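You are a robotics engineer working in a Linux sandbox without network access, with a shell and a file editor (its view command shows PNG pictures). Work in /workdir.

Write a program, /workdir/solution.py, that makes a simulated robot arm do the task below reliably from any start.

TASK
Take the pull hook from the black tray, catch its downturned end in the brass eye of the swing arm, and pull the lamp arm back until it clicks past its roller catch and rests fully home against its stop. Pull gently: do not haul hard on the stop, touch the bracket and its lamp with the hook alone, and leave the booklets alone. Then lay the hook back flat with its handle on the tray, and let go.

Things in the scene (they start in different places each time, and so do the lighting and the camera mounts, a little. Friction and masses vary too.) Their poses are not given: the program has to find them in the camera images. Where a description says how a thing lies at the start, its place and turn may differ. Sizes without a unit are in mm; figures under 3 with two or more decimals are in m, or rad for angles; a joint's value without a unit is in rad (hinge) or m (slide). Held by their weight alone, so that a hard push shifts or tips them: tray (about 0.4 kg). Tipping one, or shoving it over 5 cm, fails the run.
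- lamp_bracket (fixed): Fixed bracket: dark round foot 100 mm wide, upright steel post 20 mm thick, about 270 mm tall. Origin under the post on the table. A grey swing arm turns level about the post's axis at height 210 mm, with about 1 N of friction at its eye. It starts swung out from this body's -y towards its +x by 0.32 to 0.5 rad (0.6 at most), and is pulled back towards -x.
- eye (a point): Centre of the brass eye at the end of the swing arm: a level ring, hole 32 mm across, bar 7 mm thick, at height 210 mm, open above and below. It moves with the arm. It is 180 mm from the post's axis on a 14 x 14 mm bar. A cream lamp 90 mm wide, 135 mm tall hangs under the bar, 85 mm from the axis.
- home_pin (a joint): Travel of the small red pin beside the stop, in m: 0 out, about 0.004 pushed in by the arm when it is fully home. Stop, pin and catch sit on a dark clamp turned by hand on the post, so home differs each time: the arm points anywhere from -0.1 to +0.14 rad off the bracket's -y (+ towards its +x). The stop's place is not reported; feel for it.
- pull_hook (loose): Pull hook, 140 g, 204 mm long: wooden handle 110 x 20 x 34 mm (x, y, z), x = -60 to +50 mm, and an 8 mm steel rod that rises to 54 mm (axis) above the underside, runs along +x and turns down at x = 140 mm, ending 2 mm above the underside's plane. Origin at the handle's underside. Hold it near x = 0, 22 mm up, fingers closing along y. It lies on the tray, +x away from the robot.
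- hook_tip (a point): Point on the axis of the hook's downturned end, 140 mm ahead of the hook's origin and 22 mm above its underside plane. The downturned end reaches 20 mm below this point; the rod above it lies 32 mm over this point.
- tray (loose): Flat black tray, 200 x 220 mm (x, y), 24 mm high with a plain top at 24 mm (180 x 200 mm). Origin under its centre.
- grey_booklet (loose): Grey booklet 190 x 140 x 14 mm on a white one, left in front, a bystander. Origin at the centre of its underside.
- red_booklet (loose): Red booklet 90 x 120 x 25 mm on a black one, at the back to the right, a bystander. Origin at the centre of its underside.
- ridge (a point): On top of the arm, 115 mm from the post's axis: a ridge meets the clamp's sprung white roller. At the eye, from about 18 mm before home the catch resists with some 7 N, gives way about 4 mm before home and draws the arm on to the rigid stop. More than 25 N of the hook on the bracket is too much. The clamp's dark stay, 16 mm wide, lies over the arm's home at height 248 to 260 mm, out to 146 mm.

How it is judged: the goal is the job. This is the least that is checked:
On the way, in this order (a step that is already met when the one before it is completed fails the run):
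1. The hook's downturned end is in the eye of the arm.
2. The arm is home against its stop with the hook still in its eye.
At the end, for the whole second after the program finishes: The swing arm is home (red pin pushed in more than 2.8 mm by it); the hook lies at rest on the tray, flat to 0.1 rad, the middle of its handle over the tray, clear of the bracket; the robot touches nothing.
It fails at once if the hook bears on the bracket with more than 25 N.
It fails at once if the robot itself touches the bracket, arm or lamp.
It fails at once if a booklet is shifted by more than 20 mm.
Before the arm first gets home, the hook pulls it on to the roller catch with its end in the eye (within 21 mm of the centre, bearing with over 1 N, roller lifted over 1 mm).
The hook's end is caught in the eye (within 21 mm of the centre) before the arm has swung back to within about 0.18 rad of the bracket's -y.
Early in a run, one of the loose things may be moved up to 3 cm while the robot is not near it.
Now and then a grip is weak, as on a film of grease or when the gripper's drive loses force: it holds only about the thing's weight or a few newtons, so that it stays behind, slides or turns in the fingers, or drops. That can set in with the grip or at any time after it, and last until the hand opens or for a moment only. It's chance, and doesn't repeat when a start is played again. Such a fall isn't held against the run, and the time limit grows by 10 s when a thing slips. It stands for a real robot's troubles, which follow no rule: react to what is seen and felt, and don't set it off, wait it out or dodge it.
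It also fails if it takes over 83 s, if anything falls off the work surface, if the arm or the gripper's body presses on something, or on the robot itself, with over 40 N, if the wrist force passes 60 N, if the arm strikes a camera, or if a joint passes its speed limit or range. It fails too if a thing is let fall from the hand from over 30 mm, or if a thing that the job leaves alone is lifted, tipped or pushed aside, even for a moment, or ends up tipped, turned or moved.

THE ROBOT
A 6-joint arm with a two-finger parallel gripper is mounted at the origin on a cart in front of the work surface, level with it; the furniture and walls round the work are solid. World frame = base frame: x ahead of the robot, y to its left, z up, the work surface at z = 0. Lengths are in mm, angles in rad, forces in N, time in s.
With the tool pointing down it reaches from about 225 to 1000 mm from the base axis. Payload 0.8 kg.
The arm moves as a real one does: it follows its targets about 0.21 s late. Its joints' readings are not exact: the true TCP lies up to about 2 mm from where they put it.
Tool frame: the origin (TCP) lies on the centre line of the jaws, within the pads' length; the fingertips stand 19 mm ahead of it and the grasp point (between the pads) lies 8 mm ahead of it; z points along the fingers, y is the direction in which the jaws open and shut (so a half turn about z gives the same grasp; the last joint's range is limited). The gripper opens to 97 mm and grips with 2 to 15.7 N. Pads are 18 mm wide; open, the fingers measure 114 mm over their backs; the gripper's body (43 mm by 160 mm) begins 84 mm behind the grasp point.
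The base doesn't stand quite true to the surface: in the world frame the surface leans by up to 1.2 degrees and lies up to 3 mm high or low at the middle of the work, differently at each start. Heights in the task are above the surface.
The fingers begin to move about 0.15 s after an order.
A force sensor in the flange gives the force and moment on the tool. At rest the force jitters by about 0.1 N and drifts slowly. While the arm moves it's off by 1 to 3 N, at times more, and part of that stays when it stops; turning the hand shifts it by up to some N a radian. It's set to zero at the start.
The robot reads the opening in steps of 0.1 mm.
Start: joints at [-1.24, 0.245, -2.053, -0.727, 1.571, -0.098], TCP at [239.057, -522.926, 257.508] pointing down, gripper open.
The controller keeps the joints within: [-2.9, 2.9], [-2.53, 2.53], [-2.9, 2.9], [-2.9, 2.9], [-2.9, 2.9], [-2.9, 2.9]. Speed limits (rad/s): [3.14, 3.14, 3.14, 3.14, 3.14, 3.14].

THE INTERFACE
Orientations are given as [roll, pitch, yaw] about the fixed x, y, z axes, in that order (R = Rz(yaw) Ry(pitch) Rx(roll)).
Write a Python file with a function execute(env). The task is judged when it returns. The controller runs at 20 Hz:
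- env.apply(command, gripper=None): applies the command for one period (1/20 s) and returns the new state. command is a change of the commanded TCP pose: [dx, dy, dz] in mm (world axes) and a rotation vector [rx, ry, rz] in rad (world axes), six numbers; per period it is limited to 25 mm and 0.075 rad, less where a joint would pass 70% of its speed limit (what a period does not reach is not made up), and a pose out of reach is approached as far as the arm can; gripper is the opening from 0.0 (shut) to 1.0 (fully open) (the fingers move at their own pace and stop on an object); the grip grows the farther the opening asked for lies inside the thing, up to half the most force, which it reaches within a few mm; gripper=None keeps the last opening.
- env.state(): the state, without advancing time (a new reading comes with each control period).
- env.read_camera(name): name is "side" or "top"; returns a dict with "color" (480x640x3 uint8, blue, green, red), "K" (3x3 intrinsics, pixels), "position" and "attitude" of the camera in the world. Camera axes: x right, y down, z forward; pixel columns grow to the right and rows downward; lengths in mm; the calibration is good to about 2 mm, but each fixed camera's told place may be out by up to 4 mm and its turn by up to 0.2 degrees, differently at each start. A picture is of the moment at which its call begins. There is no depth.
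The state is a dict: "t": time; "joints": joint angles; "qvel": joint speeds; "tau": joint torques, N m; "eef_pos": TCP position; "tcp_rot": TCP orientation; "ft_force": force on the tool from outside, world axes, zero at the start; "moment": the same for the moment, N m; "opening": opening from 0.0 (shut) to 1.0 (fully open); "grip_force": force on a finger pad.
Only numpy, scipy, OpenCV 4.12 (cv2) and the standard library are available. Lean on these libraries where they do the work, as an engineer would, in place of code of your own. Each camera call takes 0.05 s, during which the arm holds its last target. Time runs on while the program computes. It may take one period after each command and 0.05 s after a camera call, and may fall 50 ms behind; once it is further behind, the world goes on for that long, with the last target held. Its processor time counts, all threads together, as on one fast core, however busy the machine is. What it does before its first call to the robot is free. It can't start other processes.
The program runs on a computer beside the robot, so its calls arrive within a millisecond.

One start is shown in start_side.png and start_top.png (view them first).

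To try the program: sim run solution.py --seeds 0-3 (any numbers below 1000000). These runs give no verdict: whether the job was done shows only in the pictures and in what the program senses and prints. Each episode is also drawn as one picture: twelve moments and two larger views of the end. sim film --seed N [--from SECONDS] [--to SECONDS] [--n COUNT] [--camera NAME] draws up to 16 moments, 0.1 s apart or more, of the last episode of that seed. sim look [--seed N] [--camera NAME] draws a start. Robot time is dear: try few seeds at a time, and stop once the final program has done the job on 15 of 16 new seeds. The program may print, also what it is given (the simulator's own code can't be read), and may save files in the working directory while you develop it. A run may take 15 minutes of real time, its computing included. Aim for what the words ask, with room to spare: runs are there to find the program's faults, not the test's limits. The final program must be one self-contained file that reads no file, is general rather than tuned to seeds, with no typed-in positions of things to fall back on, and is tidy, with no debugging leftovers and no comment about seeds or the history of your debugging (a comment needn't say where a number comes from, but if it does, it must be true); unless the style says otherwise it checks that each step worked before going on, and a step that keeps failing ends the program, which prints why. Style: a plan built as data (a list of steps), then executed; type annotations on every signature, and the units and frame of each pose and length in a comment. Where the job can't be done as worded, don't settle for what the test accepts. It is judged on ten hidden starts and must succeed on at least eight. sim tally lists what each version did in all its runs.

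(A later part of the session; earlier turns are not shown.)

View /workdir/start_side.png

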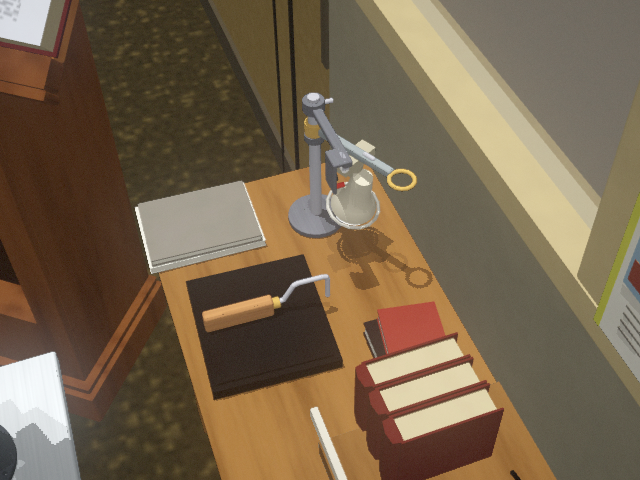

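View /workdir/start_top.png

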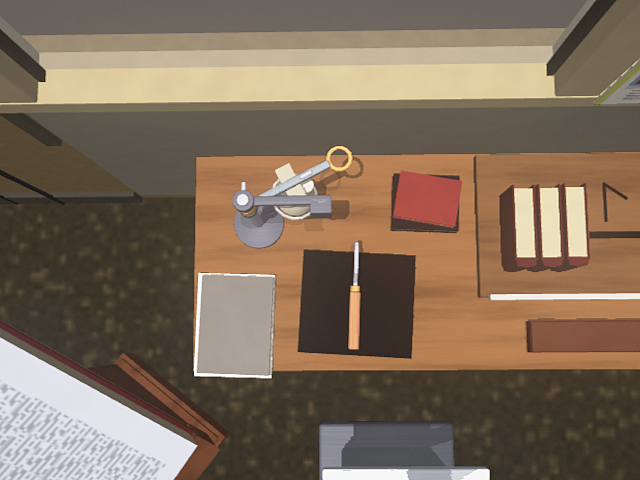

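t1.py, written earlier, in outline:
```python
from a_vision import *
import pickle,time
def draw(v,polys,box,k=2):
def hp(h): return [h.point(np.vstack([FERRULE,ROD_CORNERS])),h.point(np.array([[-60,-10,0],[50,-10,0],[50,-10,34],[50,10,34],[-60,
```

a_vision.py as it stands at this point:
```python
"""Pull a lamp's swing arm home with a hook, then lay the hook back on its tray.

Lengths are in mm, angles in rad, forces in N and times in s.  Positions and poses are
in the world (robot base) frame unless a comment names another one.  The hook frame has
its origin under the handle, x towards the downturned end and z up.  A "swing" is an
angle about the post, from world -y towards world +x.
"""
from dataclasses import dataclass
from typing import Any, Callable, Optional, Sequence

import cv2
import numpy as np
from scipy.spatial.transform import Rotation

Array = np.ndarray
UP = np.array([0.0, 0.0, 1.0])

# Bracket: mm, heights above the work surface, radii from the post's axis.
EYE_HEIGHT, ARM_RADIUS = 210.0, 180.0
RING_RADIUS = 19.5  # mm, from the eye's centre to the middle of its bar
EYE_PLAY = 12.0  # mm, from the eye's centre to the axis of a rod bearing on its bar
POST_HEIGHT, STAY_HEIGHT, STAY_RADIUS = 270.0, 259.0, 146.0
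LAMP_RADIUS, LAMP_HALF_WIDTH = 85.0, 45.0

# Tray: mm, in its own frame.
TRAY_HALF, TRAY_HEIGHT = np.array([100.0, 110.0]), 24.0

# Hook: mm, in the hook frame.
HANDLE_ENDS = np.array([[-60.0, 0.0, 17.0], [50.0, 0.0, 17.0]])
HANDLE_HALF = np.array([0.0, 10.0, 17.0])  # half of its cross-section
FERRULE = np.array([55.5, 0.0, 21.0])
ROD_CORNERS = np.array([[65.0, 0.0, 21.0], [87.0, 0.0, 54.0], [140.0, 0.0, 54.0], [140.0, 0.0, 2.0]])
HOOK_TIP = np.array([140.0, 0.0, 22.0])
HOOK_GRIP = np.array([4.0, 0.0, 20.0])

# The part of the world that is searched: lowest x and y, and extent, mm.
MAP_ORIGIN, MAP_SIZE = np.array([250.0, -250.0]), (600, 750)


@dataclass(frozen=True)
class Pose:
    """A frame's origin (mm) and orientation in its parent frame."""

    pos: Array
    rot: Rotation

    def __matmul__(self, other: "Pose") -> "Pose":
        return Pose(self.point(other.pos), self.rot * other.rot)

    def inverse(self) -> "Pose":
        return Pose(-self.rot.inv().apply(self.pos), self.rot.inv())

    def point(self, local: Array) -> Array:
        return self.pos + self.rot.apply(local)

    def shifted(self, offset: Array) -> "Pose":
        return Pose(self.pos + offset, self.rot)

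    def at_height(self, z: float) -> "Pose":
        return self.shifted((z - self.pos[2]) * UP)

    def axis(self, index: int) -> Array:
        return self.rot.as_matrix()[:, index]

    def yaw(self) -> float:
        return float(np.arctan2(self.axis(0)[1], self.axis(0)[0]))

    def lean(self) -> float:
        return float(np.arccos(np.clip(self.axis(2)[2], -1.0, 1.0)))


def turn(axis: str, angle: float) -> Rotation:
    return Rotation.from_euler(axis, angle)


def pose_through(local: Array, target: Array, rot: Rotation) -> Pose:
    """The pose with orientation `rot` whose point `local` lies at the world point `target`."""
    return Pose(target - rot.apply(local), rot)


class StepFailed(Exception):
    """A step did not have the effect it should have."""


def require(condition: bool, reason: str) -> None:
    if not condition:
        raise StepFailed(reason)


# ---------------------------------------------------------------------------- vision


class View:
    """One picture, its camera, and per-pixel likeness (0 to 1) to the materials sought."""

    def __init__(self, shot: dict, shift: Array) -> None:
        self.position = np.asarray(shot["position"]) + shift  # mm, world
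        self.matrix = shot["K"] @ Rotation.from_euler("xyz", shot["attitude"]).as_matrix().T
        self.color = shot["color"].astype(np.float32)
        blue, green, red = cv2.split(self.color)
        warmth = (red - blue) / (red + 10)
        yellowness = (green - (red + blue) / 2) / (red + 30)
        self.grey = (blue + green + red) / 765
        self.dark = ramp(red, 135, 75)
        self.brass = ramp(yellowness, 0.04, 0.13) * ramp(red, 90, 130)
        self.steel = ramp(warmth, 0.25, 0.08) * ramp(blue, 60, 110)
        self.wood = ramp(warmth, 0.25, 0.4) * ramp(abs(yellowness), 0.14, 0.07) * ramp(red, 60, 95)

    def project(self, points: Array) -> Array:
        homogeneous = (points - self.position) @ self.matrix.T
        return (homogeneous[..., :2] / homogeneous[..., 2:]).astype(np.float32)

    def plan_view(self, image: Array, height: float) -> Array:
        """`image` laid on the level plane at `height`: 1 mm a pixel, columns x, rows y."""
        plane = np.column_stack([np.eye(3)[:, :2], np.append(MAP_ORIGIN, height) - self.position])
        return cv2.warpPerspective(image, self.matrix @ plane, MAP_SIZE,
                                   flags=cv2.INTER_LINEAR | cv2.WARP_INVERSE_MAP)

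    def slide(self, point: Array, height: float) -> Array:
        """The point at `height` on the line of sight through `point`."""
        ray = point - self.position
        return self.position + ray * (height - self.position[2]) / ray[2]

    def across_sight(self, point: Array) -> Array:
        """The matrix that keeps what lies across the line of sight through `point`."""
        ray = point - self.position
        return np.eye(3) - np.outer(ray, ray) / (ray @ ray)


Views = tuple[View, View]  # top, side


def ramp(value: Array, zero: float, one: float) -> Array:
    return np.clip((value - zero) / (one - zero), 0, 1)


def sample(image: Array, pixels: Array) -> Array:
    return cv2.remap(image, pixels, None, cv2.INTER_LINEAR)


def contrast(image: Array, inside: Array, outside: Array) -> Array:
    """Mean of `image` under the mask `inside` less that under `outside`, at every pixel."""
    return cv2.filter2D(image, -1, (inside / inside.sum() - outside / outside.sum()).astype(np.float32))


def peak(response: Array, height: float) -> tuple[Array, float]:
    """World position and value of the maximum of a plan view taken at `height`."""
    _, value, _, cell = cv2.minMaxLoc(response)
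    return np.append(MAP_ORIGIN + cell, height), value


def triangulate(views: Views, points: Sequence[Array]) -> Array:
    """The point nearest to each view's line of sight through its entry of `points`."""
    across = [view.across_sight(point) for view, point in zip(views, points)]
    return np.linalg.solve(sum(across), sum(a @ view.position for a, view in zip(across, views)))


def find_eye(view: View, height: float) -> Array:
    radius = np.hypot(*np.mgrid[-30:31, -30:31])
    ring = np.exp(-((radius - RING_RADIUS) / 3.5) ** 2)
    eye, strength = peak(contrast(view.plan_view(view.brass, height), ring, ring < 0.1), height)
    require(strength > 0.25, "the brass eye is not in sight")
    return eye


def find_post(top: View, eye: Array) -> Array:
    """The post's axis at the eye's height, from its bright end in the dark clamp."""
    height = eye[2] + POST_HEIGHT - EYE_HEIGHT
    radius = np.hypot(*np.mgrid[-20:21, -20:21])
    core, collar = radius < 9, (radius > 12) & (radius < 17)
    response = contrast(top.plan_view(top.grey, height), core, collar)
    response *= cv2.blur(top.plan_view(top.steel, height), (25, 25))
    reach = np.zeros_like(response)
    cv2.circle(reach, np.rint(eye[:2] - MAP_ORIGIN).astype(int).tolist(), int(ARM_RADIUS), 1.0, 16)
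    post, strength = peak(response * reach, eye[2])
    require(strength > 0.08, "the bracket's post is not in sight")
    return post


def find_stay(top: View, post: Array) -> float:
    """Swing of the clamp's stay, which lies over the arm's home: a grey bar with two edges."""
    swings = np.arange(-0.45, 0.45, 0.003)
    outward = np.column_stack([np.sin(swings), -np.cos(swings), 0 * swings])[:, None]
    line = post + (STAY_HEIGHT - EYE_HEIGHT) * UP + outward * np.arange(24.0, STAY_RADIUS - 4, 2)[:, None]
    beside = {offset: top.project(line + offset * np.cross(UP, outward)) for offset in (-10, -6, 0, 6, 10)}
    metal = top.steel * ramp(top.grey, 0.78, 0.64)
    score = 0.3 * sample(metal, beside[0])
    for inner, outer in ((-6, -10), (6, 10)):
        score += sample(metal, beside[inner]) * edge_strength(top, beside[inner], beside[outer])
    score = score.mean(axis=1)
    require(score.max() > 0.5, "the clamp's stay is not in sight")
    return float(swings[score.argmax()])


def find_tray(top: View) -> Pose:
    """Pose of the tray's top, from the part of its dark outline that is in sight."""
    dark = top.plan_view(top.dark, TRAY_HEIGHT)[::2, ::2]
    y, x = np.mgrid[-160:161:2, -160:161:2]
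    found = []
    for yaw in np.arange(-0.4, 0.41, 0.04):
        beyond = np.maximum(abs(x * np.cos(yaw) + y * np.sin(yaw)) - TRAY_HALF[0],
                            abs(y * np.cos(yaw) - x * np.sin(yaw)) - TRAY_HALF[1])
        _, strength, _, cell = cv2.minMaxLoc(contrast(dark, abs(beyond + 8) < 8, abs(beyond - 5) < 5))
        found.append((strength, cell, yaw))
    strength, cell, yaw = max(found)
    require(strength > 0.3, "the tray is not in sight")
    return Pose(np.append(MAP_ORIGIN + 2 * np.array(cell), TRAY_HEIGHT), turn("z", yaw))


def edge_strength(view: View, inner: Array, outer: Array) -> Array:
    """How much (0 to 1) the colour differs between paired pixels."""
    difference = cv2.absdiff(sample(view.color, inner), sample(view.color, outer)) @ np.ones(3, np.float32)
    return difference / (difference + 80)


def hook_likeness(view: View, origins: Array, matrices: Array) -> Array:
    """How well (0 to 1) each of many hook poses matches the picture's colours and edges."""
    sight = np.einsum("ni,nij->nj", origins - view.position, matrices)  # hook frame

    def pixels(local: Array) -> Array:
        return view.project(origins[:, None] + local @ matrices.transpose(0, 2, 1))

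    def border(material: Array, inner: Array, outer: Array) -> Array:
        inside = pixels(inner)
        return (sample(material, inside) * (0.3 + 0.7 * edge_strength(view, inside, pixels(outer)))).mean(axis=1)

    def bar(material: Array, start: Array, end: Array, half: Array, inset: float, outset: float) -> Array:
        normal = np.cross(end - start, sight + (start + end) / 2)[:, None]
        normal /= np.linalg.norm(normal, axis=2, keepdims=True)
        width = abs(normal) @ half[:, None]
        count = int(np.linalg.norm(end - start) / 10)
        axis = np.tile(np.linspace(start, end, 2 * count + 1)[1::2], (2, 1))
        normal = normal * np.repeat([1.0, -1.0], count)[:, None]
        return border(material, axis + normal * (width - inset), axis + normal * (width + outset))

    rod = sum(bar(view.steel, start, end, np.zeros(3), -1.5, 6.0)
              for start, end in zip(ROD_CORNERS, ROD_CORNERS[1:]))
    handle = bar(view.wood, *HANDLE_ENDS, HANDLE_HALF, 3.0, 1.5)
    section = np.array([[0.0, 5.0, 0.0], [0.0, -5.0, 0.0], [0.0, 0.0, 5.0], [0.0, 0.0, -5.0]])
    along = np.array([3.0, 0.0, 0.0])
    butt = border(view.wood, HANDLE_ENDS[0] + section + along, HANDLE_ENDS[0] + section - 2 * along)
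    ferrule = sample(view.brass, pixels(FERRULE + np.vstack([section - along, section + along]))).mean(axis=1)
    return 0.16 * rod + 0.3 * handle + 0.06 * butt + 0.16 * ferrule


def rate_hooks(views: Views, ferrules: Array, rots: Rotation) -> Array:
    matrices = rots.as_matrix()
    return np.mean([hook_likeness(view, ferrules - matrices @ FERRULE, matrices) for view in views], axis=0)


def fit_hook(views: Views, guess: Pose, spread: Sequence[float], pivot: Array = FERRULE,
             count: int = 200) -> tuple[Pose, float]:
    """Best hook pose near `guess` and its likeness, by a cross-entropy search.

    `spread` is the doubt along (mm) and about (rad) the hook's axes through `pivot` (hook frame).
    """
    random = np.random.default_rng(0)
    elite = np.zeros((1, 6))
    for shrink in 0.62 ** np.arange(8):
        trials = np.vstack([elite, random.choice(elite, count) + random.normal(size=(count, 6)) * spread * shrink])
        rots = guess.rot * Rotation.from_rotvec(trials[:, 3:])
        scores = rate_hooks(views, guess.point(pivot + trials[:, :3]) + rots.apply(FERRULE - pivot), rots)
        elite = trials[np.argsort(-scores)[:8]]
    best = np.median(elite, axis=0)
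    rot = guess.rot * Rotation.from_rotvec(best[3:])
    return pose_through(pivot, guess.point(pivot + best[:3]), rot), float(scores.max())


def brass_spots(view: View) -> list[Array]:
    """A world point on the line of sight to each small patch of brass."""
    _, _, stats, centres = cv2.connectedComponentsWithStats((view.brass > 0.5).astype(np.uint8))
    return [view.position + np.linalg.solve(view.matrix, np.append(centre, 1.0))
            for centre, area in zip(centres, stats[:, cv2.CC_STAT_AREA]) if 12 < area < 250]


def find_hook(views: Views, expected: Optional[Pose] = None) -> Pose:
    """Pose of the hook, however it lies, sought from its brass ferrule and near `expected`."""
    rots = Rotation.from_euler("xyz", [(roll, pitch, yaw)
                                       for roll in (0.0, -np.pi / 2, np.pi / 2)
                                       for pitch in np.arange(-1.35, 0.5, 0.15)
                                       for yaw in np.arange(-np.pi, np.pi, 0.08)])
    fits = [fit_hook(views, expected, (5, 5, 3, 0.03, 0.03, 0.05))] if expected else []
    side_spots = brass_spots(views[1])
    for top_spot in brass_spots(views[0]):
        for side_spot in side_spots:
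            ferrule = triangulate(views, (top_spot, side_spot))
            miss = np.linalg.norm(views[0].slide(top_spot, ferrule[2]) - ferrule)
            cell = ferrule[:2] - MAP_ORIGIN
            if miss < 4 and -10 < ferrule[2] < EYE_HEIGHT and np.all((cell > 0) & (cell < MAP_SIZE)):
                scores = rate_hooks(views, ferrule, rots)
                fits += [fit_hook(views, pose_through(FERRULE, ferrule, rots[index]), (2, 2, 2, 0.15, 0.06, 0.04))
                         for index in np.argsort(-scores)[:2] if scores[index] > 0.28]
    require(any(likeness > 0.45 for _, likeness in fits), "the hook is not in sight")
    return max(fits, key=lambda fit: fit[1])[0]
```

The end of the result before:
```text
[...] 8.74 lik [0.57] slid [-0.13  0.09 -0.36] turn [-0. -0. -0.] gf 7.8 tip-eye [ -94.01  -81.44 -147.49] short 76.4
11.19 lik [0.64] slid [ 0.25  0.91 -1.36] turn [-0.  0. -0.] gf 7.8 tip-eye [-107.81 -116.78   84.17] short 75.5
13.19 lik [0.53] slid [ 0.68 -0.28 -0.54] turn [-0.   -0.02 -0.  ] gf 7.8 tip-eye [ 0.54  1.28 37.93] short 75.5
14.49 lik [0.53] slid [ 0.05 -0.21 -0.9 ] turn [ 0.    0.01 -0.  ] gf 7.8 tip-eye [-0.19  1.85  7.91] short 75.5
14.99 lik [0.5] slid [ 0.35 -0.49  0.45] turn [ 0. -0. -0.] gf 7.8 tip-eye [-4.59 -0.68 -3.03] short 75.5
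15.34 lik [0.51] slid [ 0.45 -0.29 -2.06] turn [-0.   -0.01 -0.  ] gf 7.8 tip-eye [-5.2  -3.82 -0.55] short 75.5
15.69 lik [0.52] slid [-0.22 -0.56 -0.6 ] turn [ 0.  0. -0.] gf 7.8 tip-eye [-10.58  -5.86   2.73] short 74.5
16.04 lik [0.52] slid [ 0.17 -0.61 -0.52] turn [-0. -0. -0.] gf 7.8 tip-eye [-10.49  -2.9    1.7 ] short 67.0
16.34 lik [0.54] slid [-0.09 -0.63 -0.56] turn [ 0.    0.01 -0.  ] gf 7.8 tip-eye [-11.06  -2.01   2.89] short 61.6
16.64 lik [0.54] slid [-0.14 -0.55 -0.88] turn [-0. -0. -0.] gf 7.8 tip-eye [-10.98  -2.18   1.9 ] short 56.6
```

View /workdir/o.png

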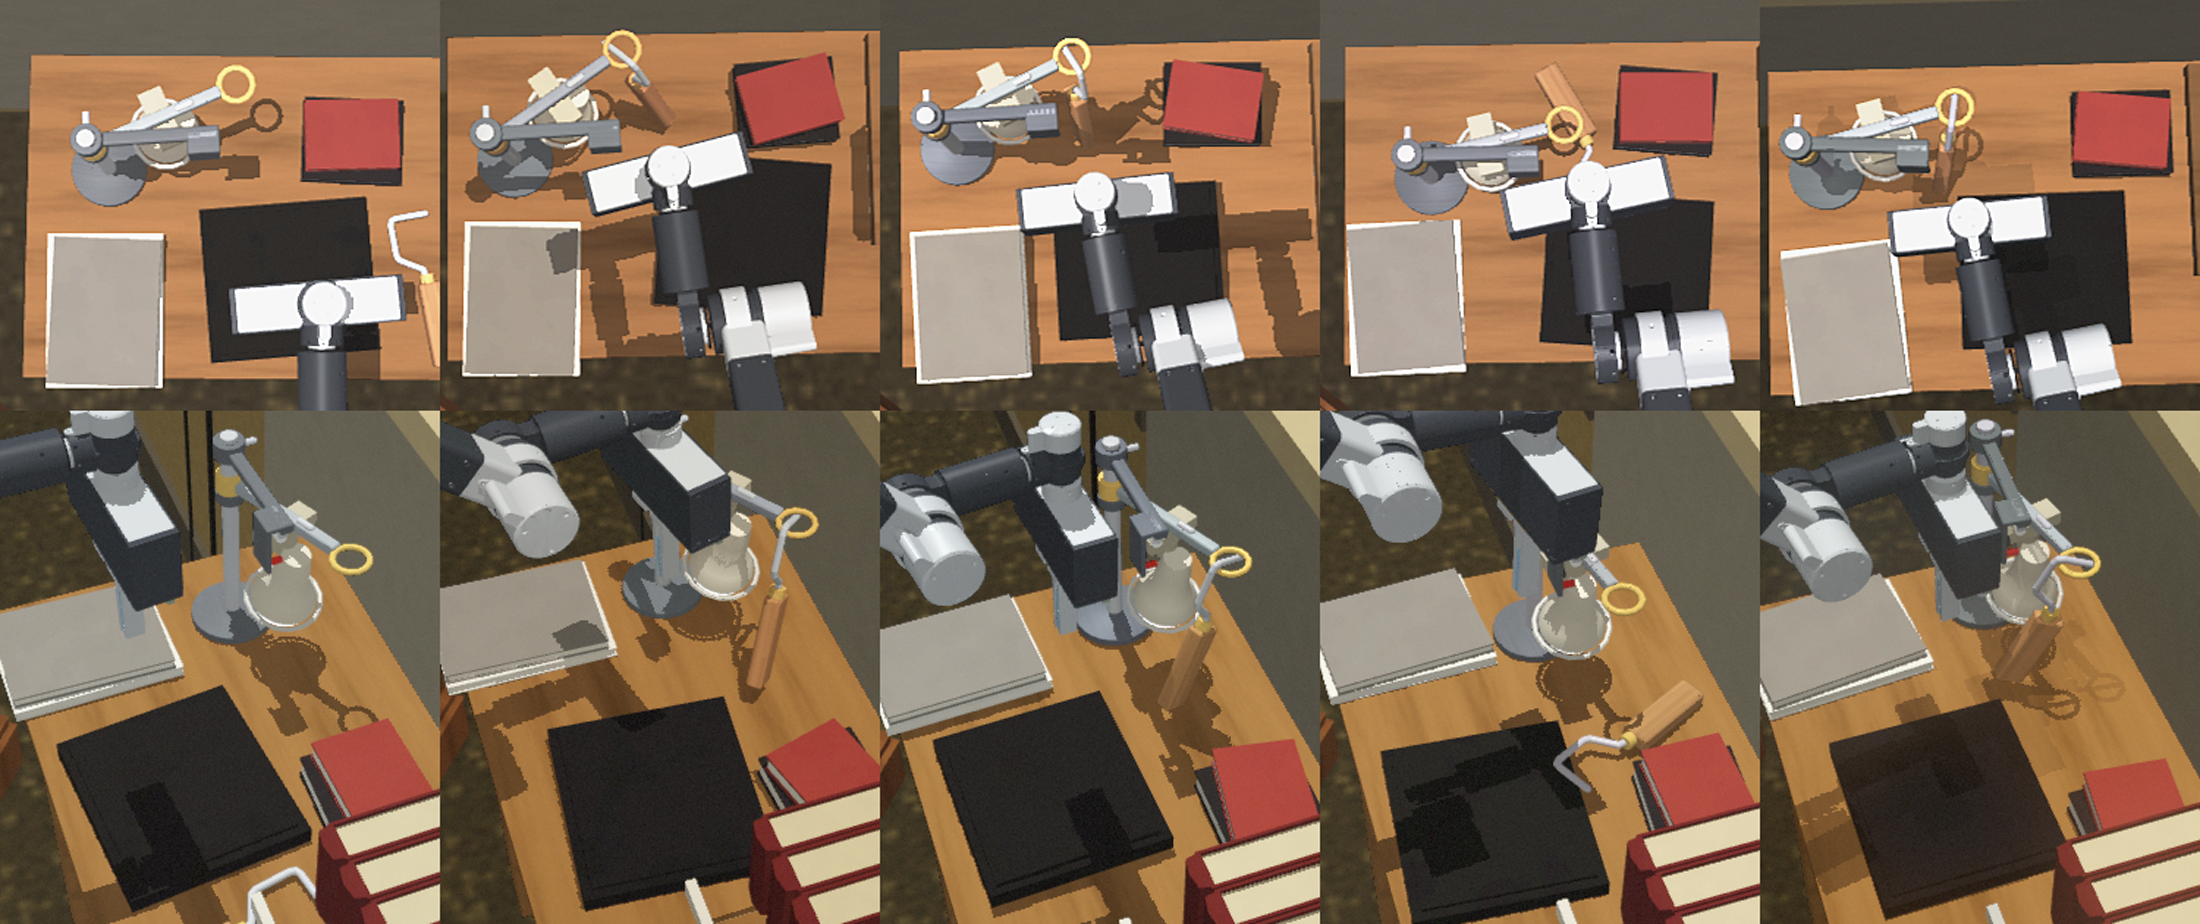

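```bash
cd /workdir; mkdir -p keep; for i in 0 1 2 3 4; do cp d/x$i.pkl keep/drop$i.pkl; done; cat > t2.py <<'E'
from t1 import *
import a_vision,sys
_f=a_vision.fit_hook
def ff(*a):
    r=_f(*a);print('   ',r[0].pos,r[0].rot.as_euler('xyz'),'%.2f'%r[1]);return r
a_vision.fit_hook=ff
out=[]
for f in sys.argv[1:]:
    st,im=pickle.load(open(f,'rb'));D=lambda k:dict(im[k][2],color=cv2.imdecode(im[k][2]['color'],1))
    E,sh=cal({'top':D(0),'side':D(1)});vs=View(D(-2),sh[0]),View(D(-1),sh[1]);print(f)
    try:h=find_hook(vs);e=find_eye(vs[0],E[2]);print(h.inverse().point(e));p=hp(h)
    except StepFailed as e:print(e);p=[]
    out.append(np.vstack([draw(vs[0],p,(200,110,500,390),1.4),draw(vs[1],p,(160,130,460,480),1.4)]))
cv2.imwrite('o.png',np.hstack(out))
E
python3 t2.py keep/drop?.pkl
python3 - <<'E'
from t1 import *
d=pickle.load(open('d/s0.pkl','rb'));t,s=View(d['top'],0),View(d['side'],0)
import a_vision
a_vision.MAP_ORIGIN=np.array([250.,-500]);a_vision.MAP_SIZE=(600,950)
o=[]
for v,z in((t,0),(t,150),(s,150)):
    im=v.plan_view(v.color,z).astype(np.uint8)
    for x in range(300,850,100):cv2.line(im,(x-250,0),(x-250,950),(0,255,0));cv2.putText(im,str(x),(x-250,15),0,.5,(255,255,255))
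    for y in range(-400,450,100):cv2.line(im,(0,y+500),(600,y+500),(0,255,0));cv2.putText(im,str(y),(0,y+500),0,.5,(255,255,255))
    o.append(im)
cv2.imwrite('o2.png',np.hstack(o))
E
```

View /workdir/o.png

View /workdir/o2.png

```text
keep/drop0.pkl
    [ 417.54 -146.53   12.16] [-1.75 -0.06  0.19] 0.77
    [ 417.67 -146.51   11.77] [-1.74 -0.06  0.2 ] 0.77
[ 329.16 -217.29  190.45]
keep/drop1.pkl
the hook is not in sight
keep/drop2.pkl
the hook is not in sight
keep/drop3.pkl
    [687.64  90.32  15.93] [ 1.53 -0.06 -2.63] 0.62
    [688.74  90.24  13.13] [ 1.47 -0.06 -2.63] 0.62
[ 61.2  186.85  74.34]
keep/drop4.pkl
    [686.66 101.02 202.87] [-0.16  0.35  1.75] 0.41
    [683.78 101.74 210.03] [-0.13  0.45  1.73] 0.40
the hook is not in sight
```

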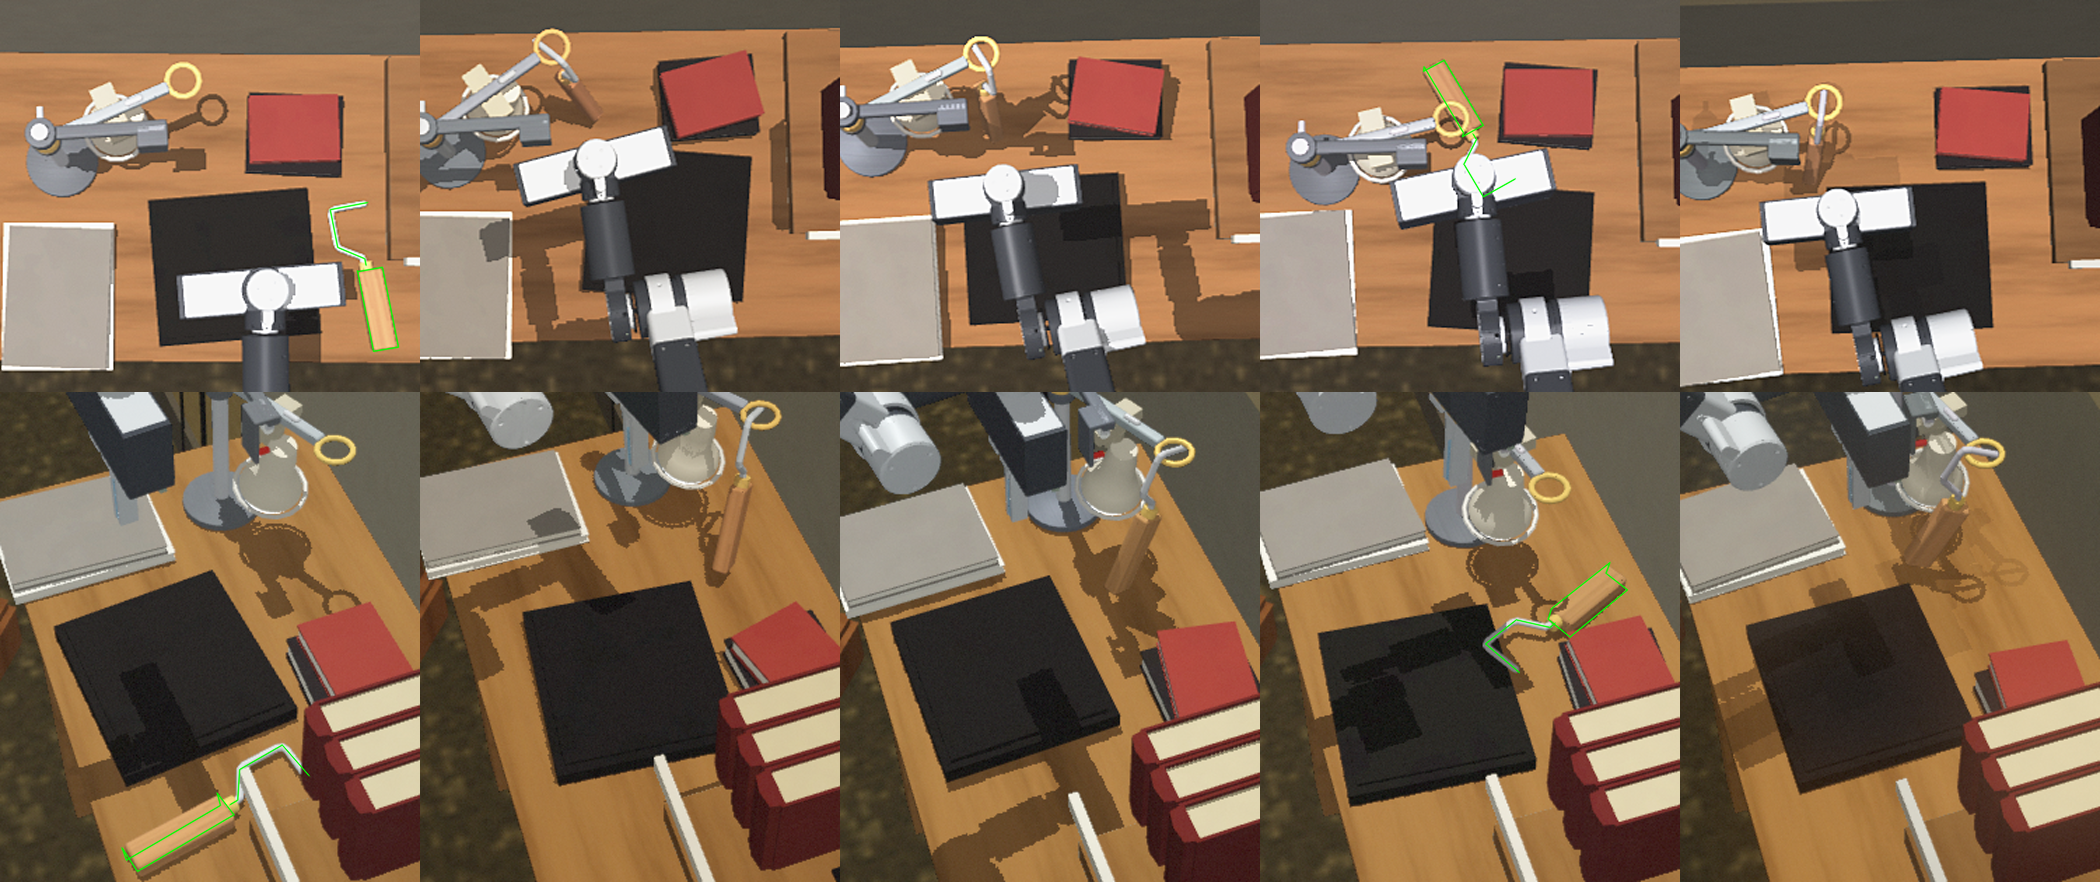

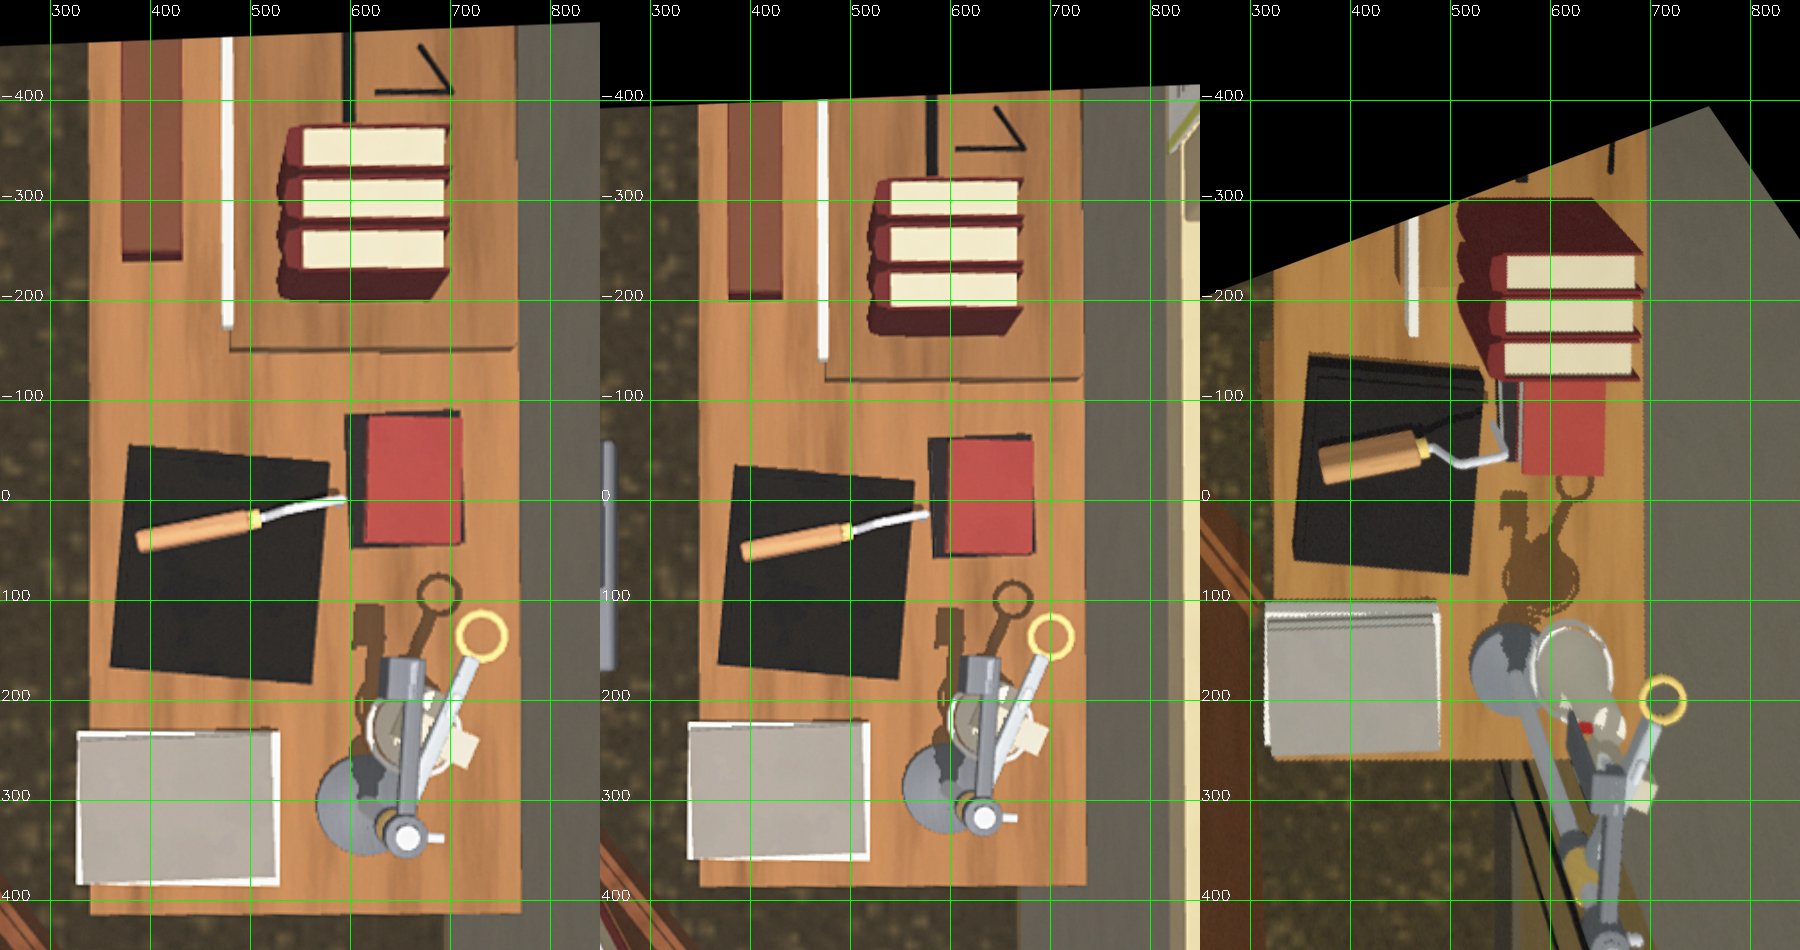

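```bash
cd /workdir; python3 - <<'E'
s=open('a_vision.py').read()
s=s[:s.index('def find_hook(')]+'''def ferrule_candidates(views: Views) -> list[Array]:
    """World points at which both cameras see a patch of brass."""
    candidates = []
    for spots in product(*map(brass_spots, views)):
        point = triangulate(views, spots)
        miss = np.linalg.norm(views[0].slide(spots[0], point[2]) - point)
        cell = point[:2] - MAP_ORIGIN
        if miss < 4 and -10 < point[2] < EYE_HEIGHT - 40 and np.all((cell > 0) & (cell < MAP_SIZE)):
            candidates.append(point)
    return candidates


def search_about(views: Views, pivot: Array, anchor: Array, angles: Sequence[Sequence[float]],
                 spread: Sequence[float]) -> list[tuple[Pose, float]]:
    """Fits of the hook with `pivot` (hook frame) near `anchor` (world), over rolls, pitches and yaws."""
    rots = Rotation.from_euler("xyz", list(product(*angles)))
    scores = rate_hooks(views, anchor + rots.apply(FERRULE - pivot), rots)
    return [fit_hook(views, pose_through(pivot, anchor, rots[index]), spread, pivot)
            for index in np.argsort(-scores)[:2] if scores[index] > 0.25]


def find_hook(views: Views, expected: Optional[Pose] = None, eye: Optional[Array] = None) -> Pose:
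    """Pose of the loose hook: near `expected`, wherever its ferrule shows, or hanging from `eye`."""
    fits = [fit_hook(views, expected, (5, 5, 3, 0.03, 0.03, 0.05))] if expected else []
    lying = ((0, -np.pi / 2, np.pi / 2), np.arange(-0.45, 0.5, 0.15), np.arange(-np.pi, np.pi, 0.06))
    for ferrule in ferrule_candidates(views):
        fits += search_about(views, FERRULE, ferrule, lying, (2, 2, 2, 0.15, 0.06, 0.04))
    if eye is not None and all(likeness < 0.6 for _, likeness in fits):
        hanging = ((-0.25, 0, 0.25), np.arange(-1.4, -0.5, 0.06), np.arange(-1, 1.5, 0.1))
        for pivot in np.linspace(ROD_CORNERS[2], HOOK_TIP, 5):
            fits += search_about(views, pivot, eye, hanging, (4, 4, 4, 0.1, 0.05, 0.05))
    require(any(likeness > 0.45 for _, likeness in fits), "the hook is not in sight")
    return max(fits, key=lambda fit: fit[1])[0]
'''
s=s.replace("from typing","from itertools import product\nfrom typing")
open('a_vision.py','w').write(s)
E
sed -i 's/try:h=find_hook(vs);e=find_eye(vs\[0\],E\[2\]);/try:e=find_eye(vs[0],E[2]);h=find_hook(vs,None,e);/' t2.py; time python3 t2.py keep/drop?.pkl
```

View /workdir/o.png

```text
keep/drop0.pkl
    [ 417.54 -146.53   12.16] [-1.75 -0.06  0.19] 0.77
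    [ 417.57 -146.57   12.23] [-1.75 -0.06  0.2 ] 0.77
[ 329.16 -217.29  190.45]
keep/drop1.pkl
    [660.86 143.41  70.08] [ 0.04 -0.89  0.76] 0.52
    [667.16 141.19  68.29] [-0.03 -0.93  0.83] 0.54
    [663.01 137.2   68.77] [-0.12 -0.84  0.74] 0.49
    [668.86 143.32  66.13] [-0.08 -0.94  0.79] 0.52
    [672.41 149.91  64.12] [ 0.01 -1.06  0.81] 0.58
    [664.07 139.25  68.85] [-0.04 -0.89  0.79] 0.52
    [671.83 149.55  64.18] [ 0.01 -1.06  0.82] 0.58
    [673.94 152.26  63.38] [ 0.02 -1.09  0.8 ] 0.58
    [672.16 149.12  64.77] [-0.   -1.05  0.82] 0.58
    [677.02 157.04  63.02] [ 0.04 -1.14  0.8 ] 0.56
[140.3   -6.19  28.5 ]
keep/drop2.pkl
    [658.09 163.23  78.71] [ 0.16 -0.96  0.33] 0.51
    [658.57 158.22  81.31] [ 0.11 -0.98  0.4 ] 0.52
    [665.9  166.22  76.79] [ 0.18 -1.08  0.31] 0.59
    [659.94 165.22  77.26] [ 0.1  -0.97  0.23] 0.50
    [666.79 166.05  77.82] [ 0.18 -1.1   0.31] 0.59
    [661.43 163.62  78.57] [ 0.15 -1.02  0.3 ] 0.55
    [668.42 167.42  76.74] [ 0.2  -1.12  0.28] 0.60
    [668.07 166.78  77.04] [ 0.2  -1.12  0.29] 0.60
    [668.48 167.08  78.46] [ 0.2  -1.13  0.3 ] 0.60
    [668.35 167.53  78.19] [ 0.21 -1.13  0.3 ] 0.60
[140.63  -2.87  29.68]
keep/drop3.pkl
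    [687.64  90.32  15.93] [ 1.53 -0.06 -2.63] 0.62
    [688.61  90.22  13.39] [ 1.48 -0.06 -2.63] 0.62
[ 61.55 187.22  72.29]
keep/drop4.pkl
    [625.97 177.51  72.37] [ 0.1  -0.9  -0.24] 0.50
    [628.56 176.81  69.56] [ 0.12 -0.94 -0.19] 0.51
    [639.18 174.48  70.19] [ 0.09 -1.09 -0.27] 0.56
    [636.56 176.09  69.37] [ 0.11 -1.02 -0.26] 0.53
    [641.22 174.87  69.67] [ 0.12 -1.11 -0.27] 0.57
    [640.28 175.27  72.25] [ 0.13 -1.11 -0.29] 0.58
    [644.69 174.83  70.91] [ 0.16 -1.18 -0.3 ] 0.59
    [647.99 173.88  68.89] [ 0.16 -1.22 -0.3 ] 0.60
    [651.31 173.46  68.44] [ 0.17 -1.25 -0.32] 0.60
    [650.95 173.22  68.57] [ 0.17 -1.25 -0.33] 0.60
[141.26  -0.96  22.51]

real	0m2.080s
user	0m2.441s
sys	0m0.099s
```

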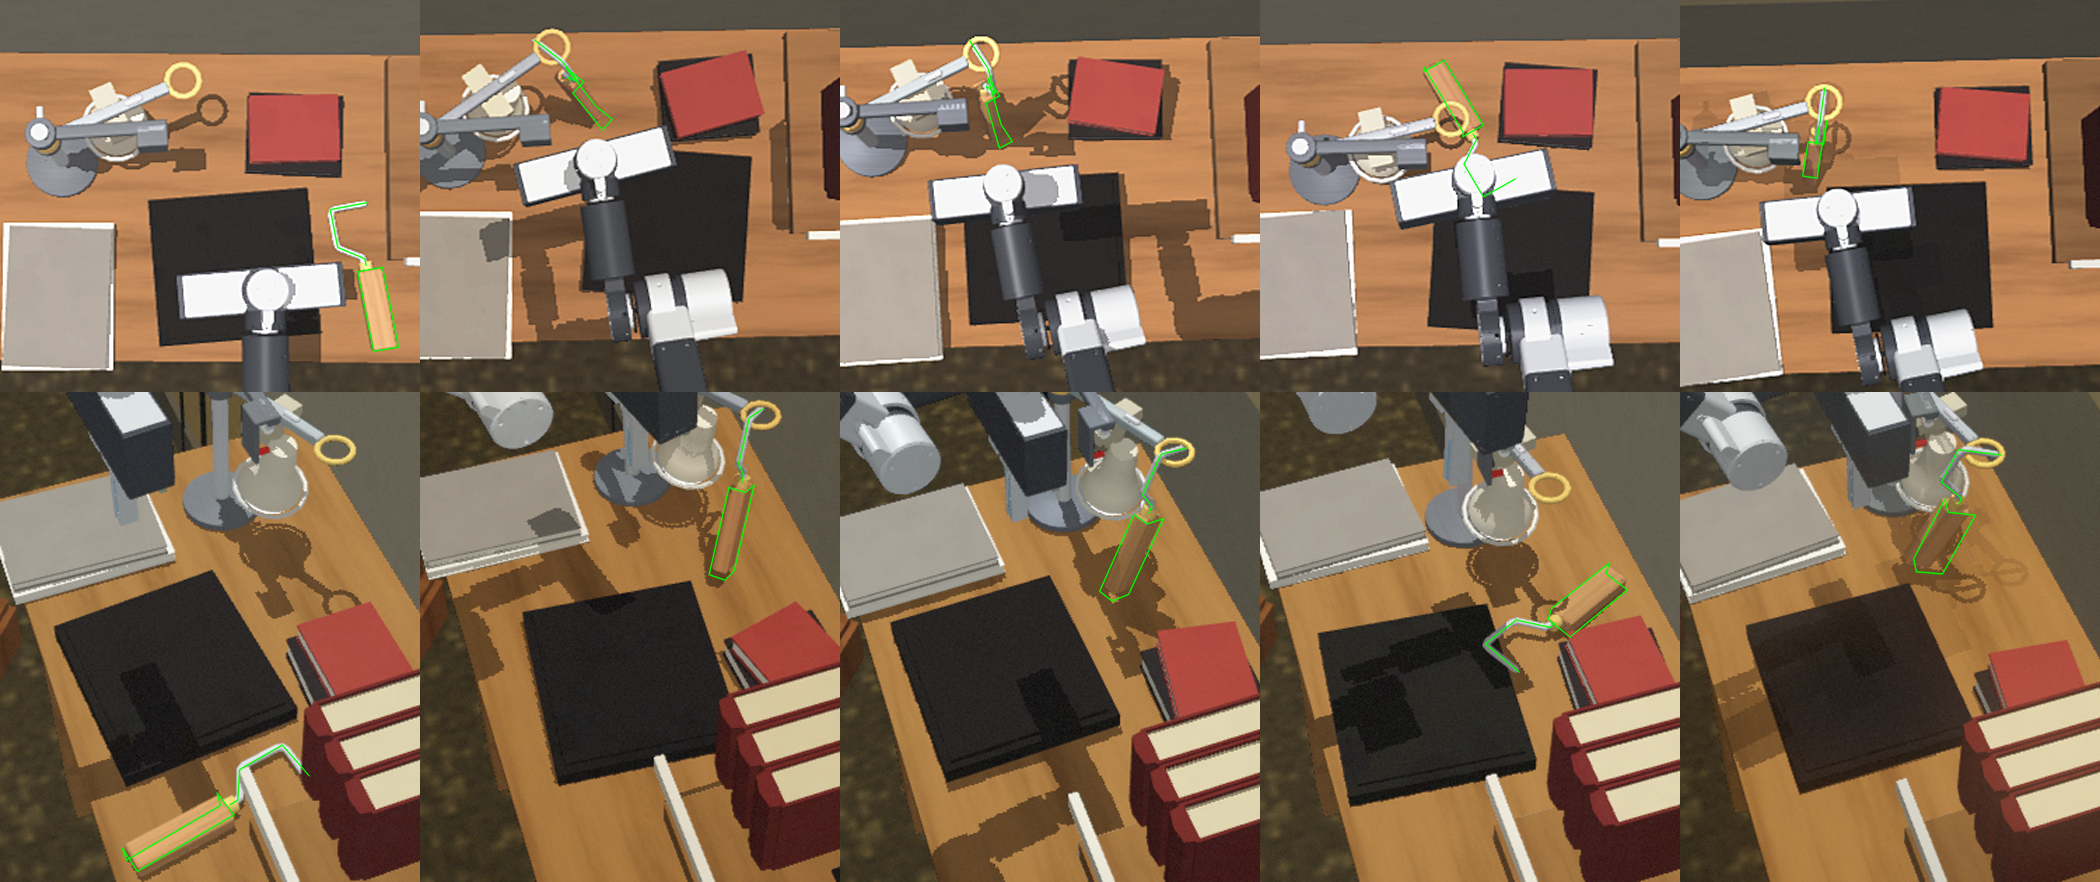

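```bash
cd /workdir; python3 - <<'E'
import pickle,numpy as np
from scipy.spatial.transform import Rotation as R
st=sum([pickle.load(open(f'keep/drop{i}.pkl','rb'))[0][:-1] for i in range(5)],[])
q=np.array([s['joints'] for s in st]);p=np.array([s['eef_pos'] for s in st])
c=(p[:,0]+1j*p[:,1])*np.exp(-1j*q[:,0]);w=c.real+1j*p[:,2]
a2=-q[:,1];a3=a2+q[:,2];a4=a3-q[:,3]+np.pi/2
A=np.exp(1j*np.c_[0*a2,a2,a3,a4]);x=np.linalg.lstsq(A,w,rcond=None)[0];print(x.round(1),abs(A@x-w).max(),a4.std())
print(np.polyfit(q[:,4]-np.pi/2,c.imag,1))
E
```

```text
[  0. +245.5j  -0. +490.6j  -0. +408.9j 147.5-192.1j] 0.0010446797784750292 0.012012838993721199
[192.10969938  56.48000001]
```

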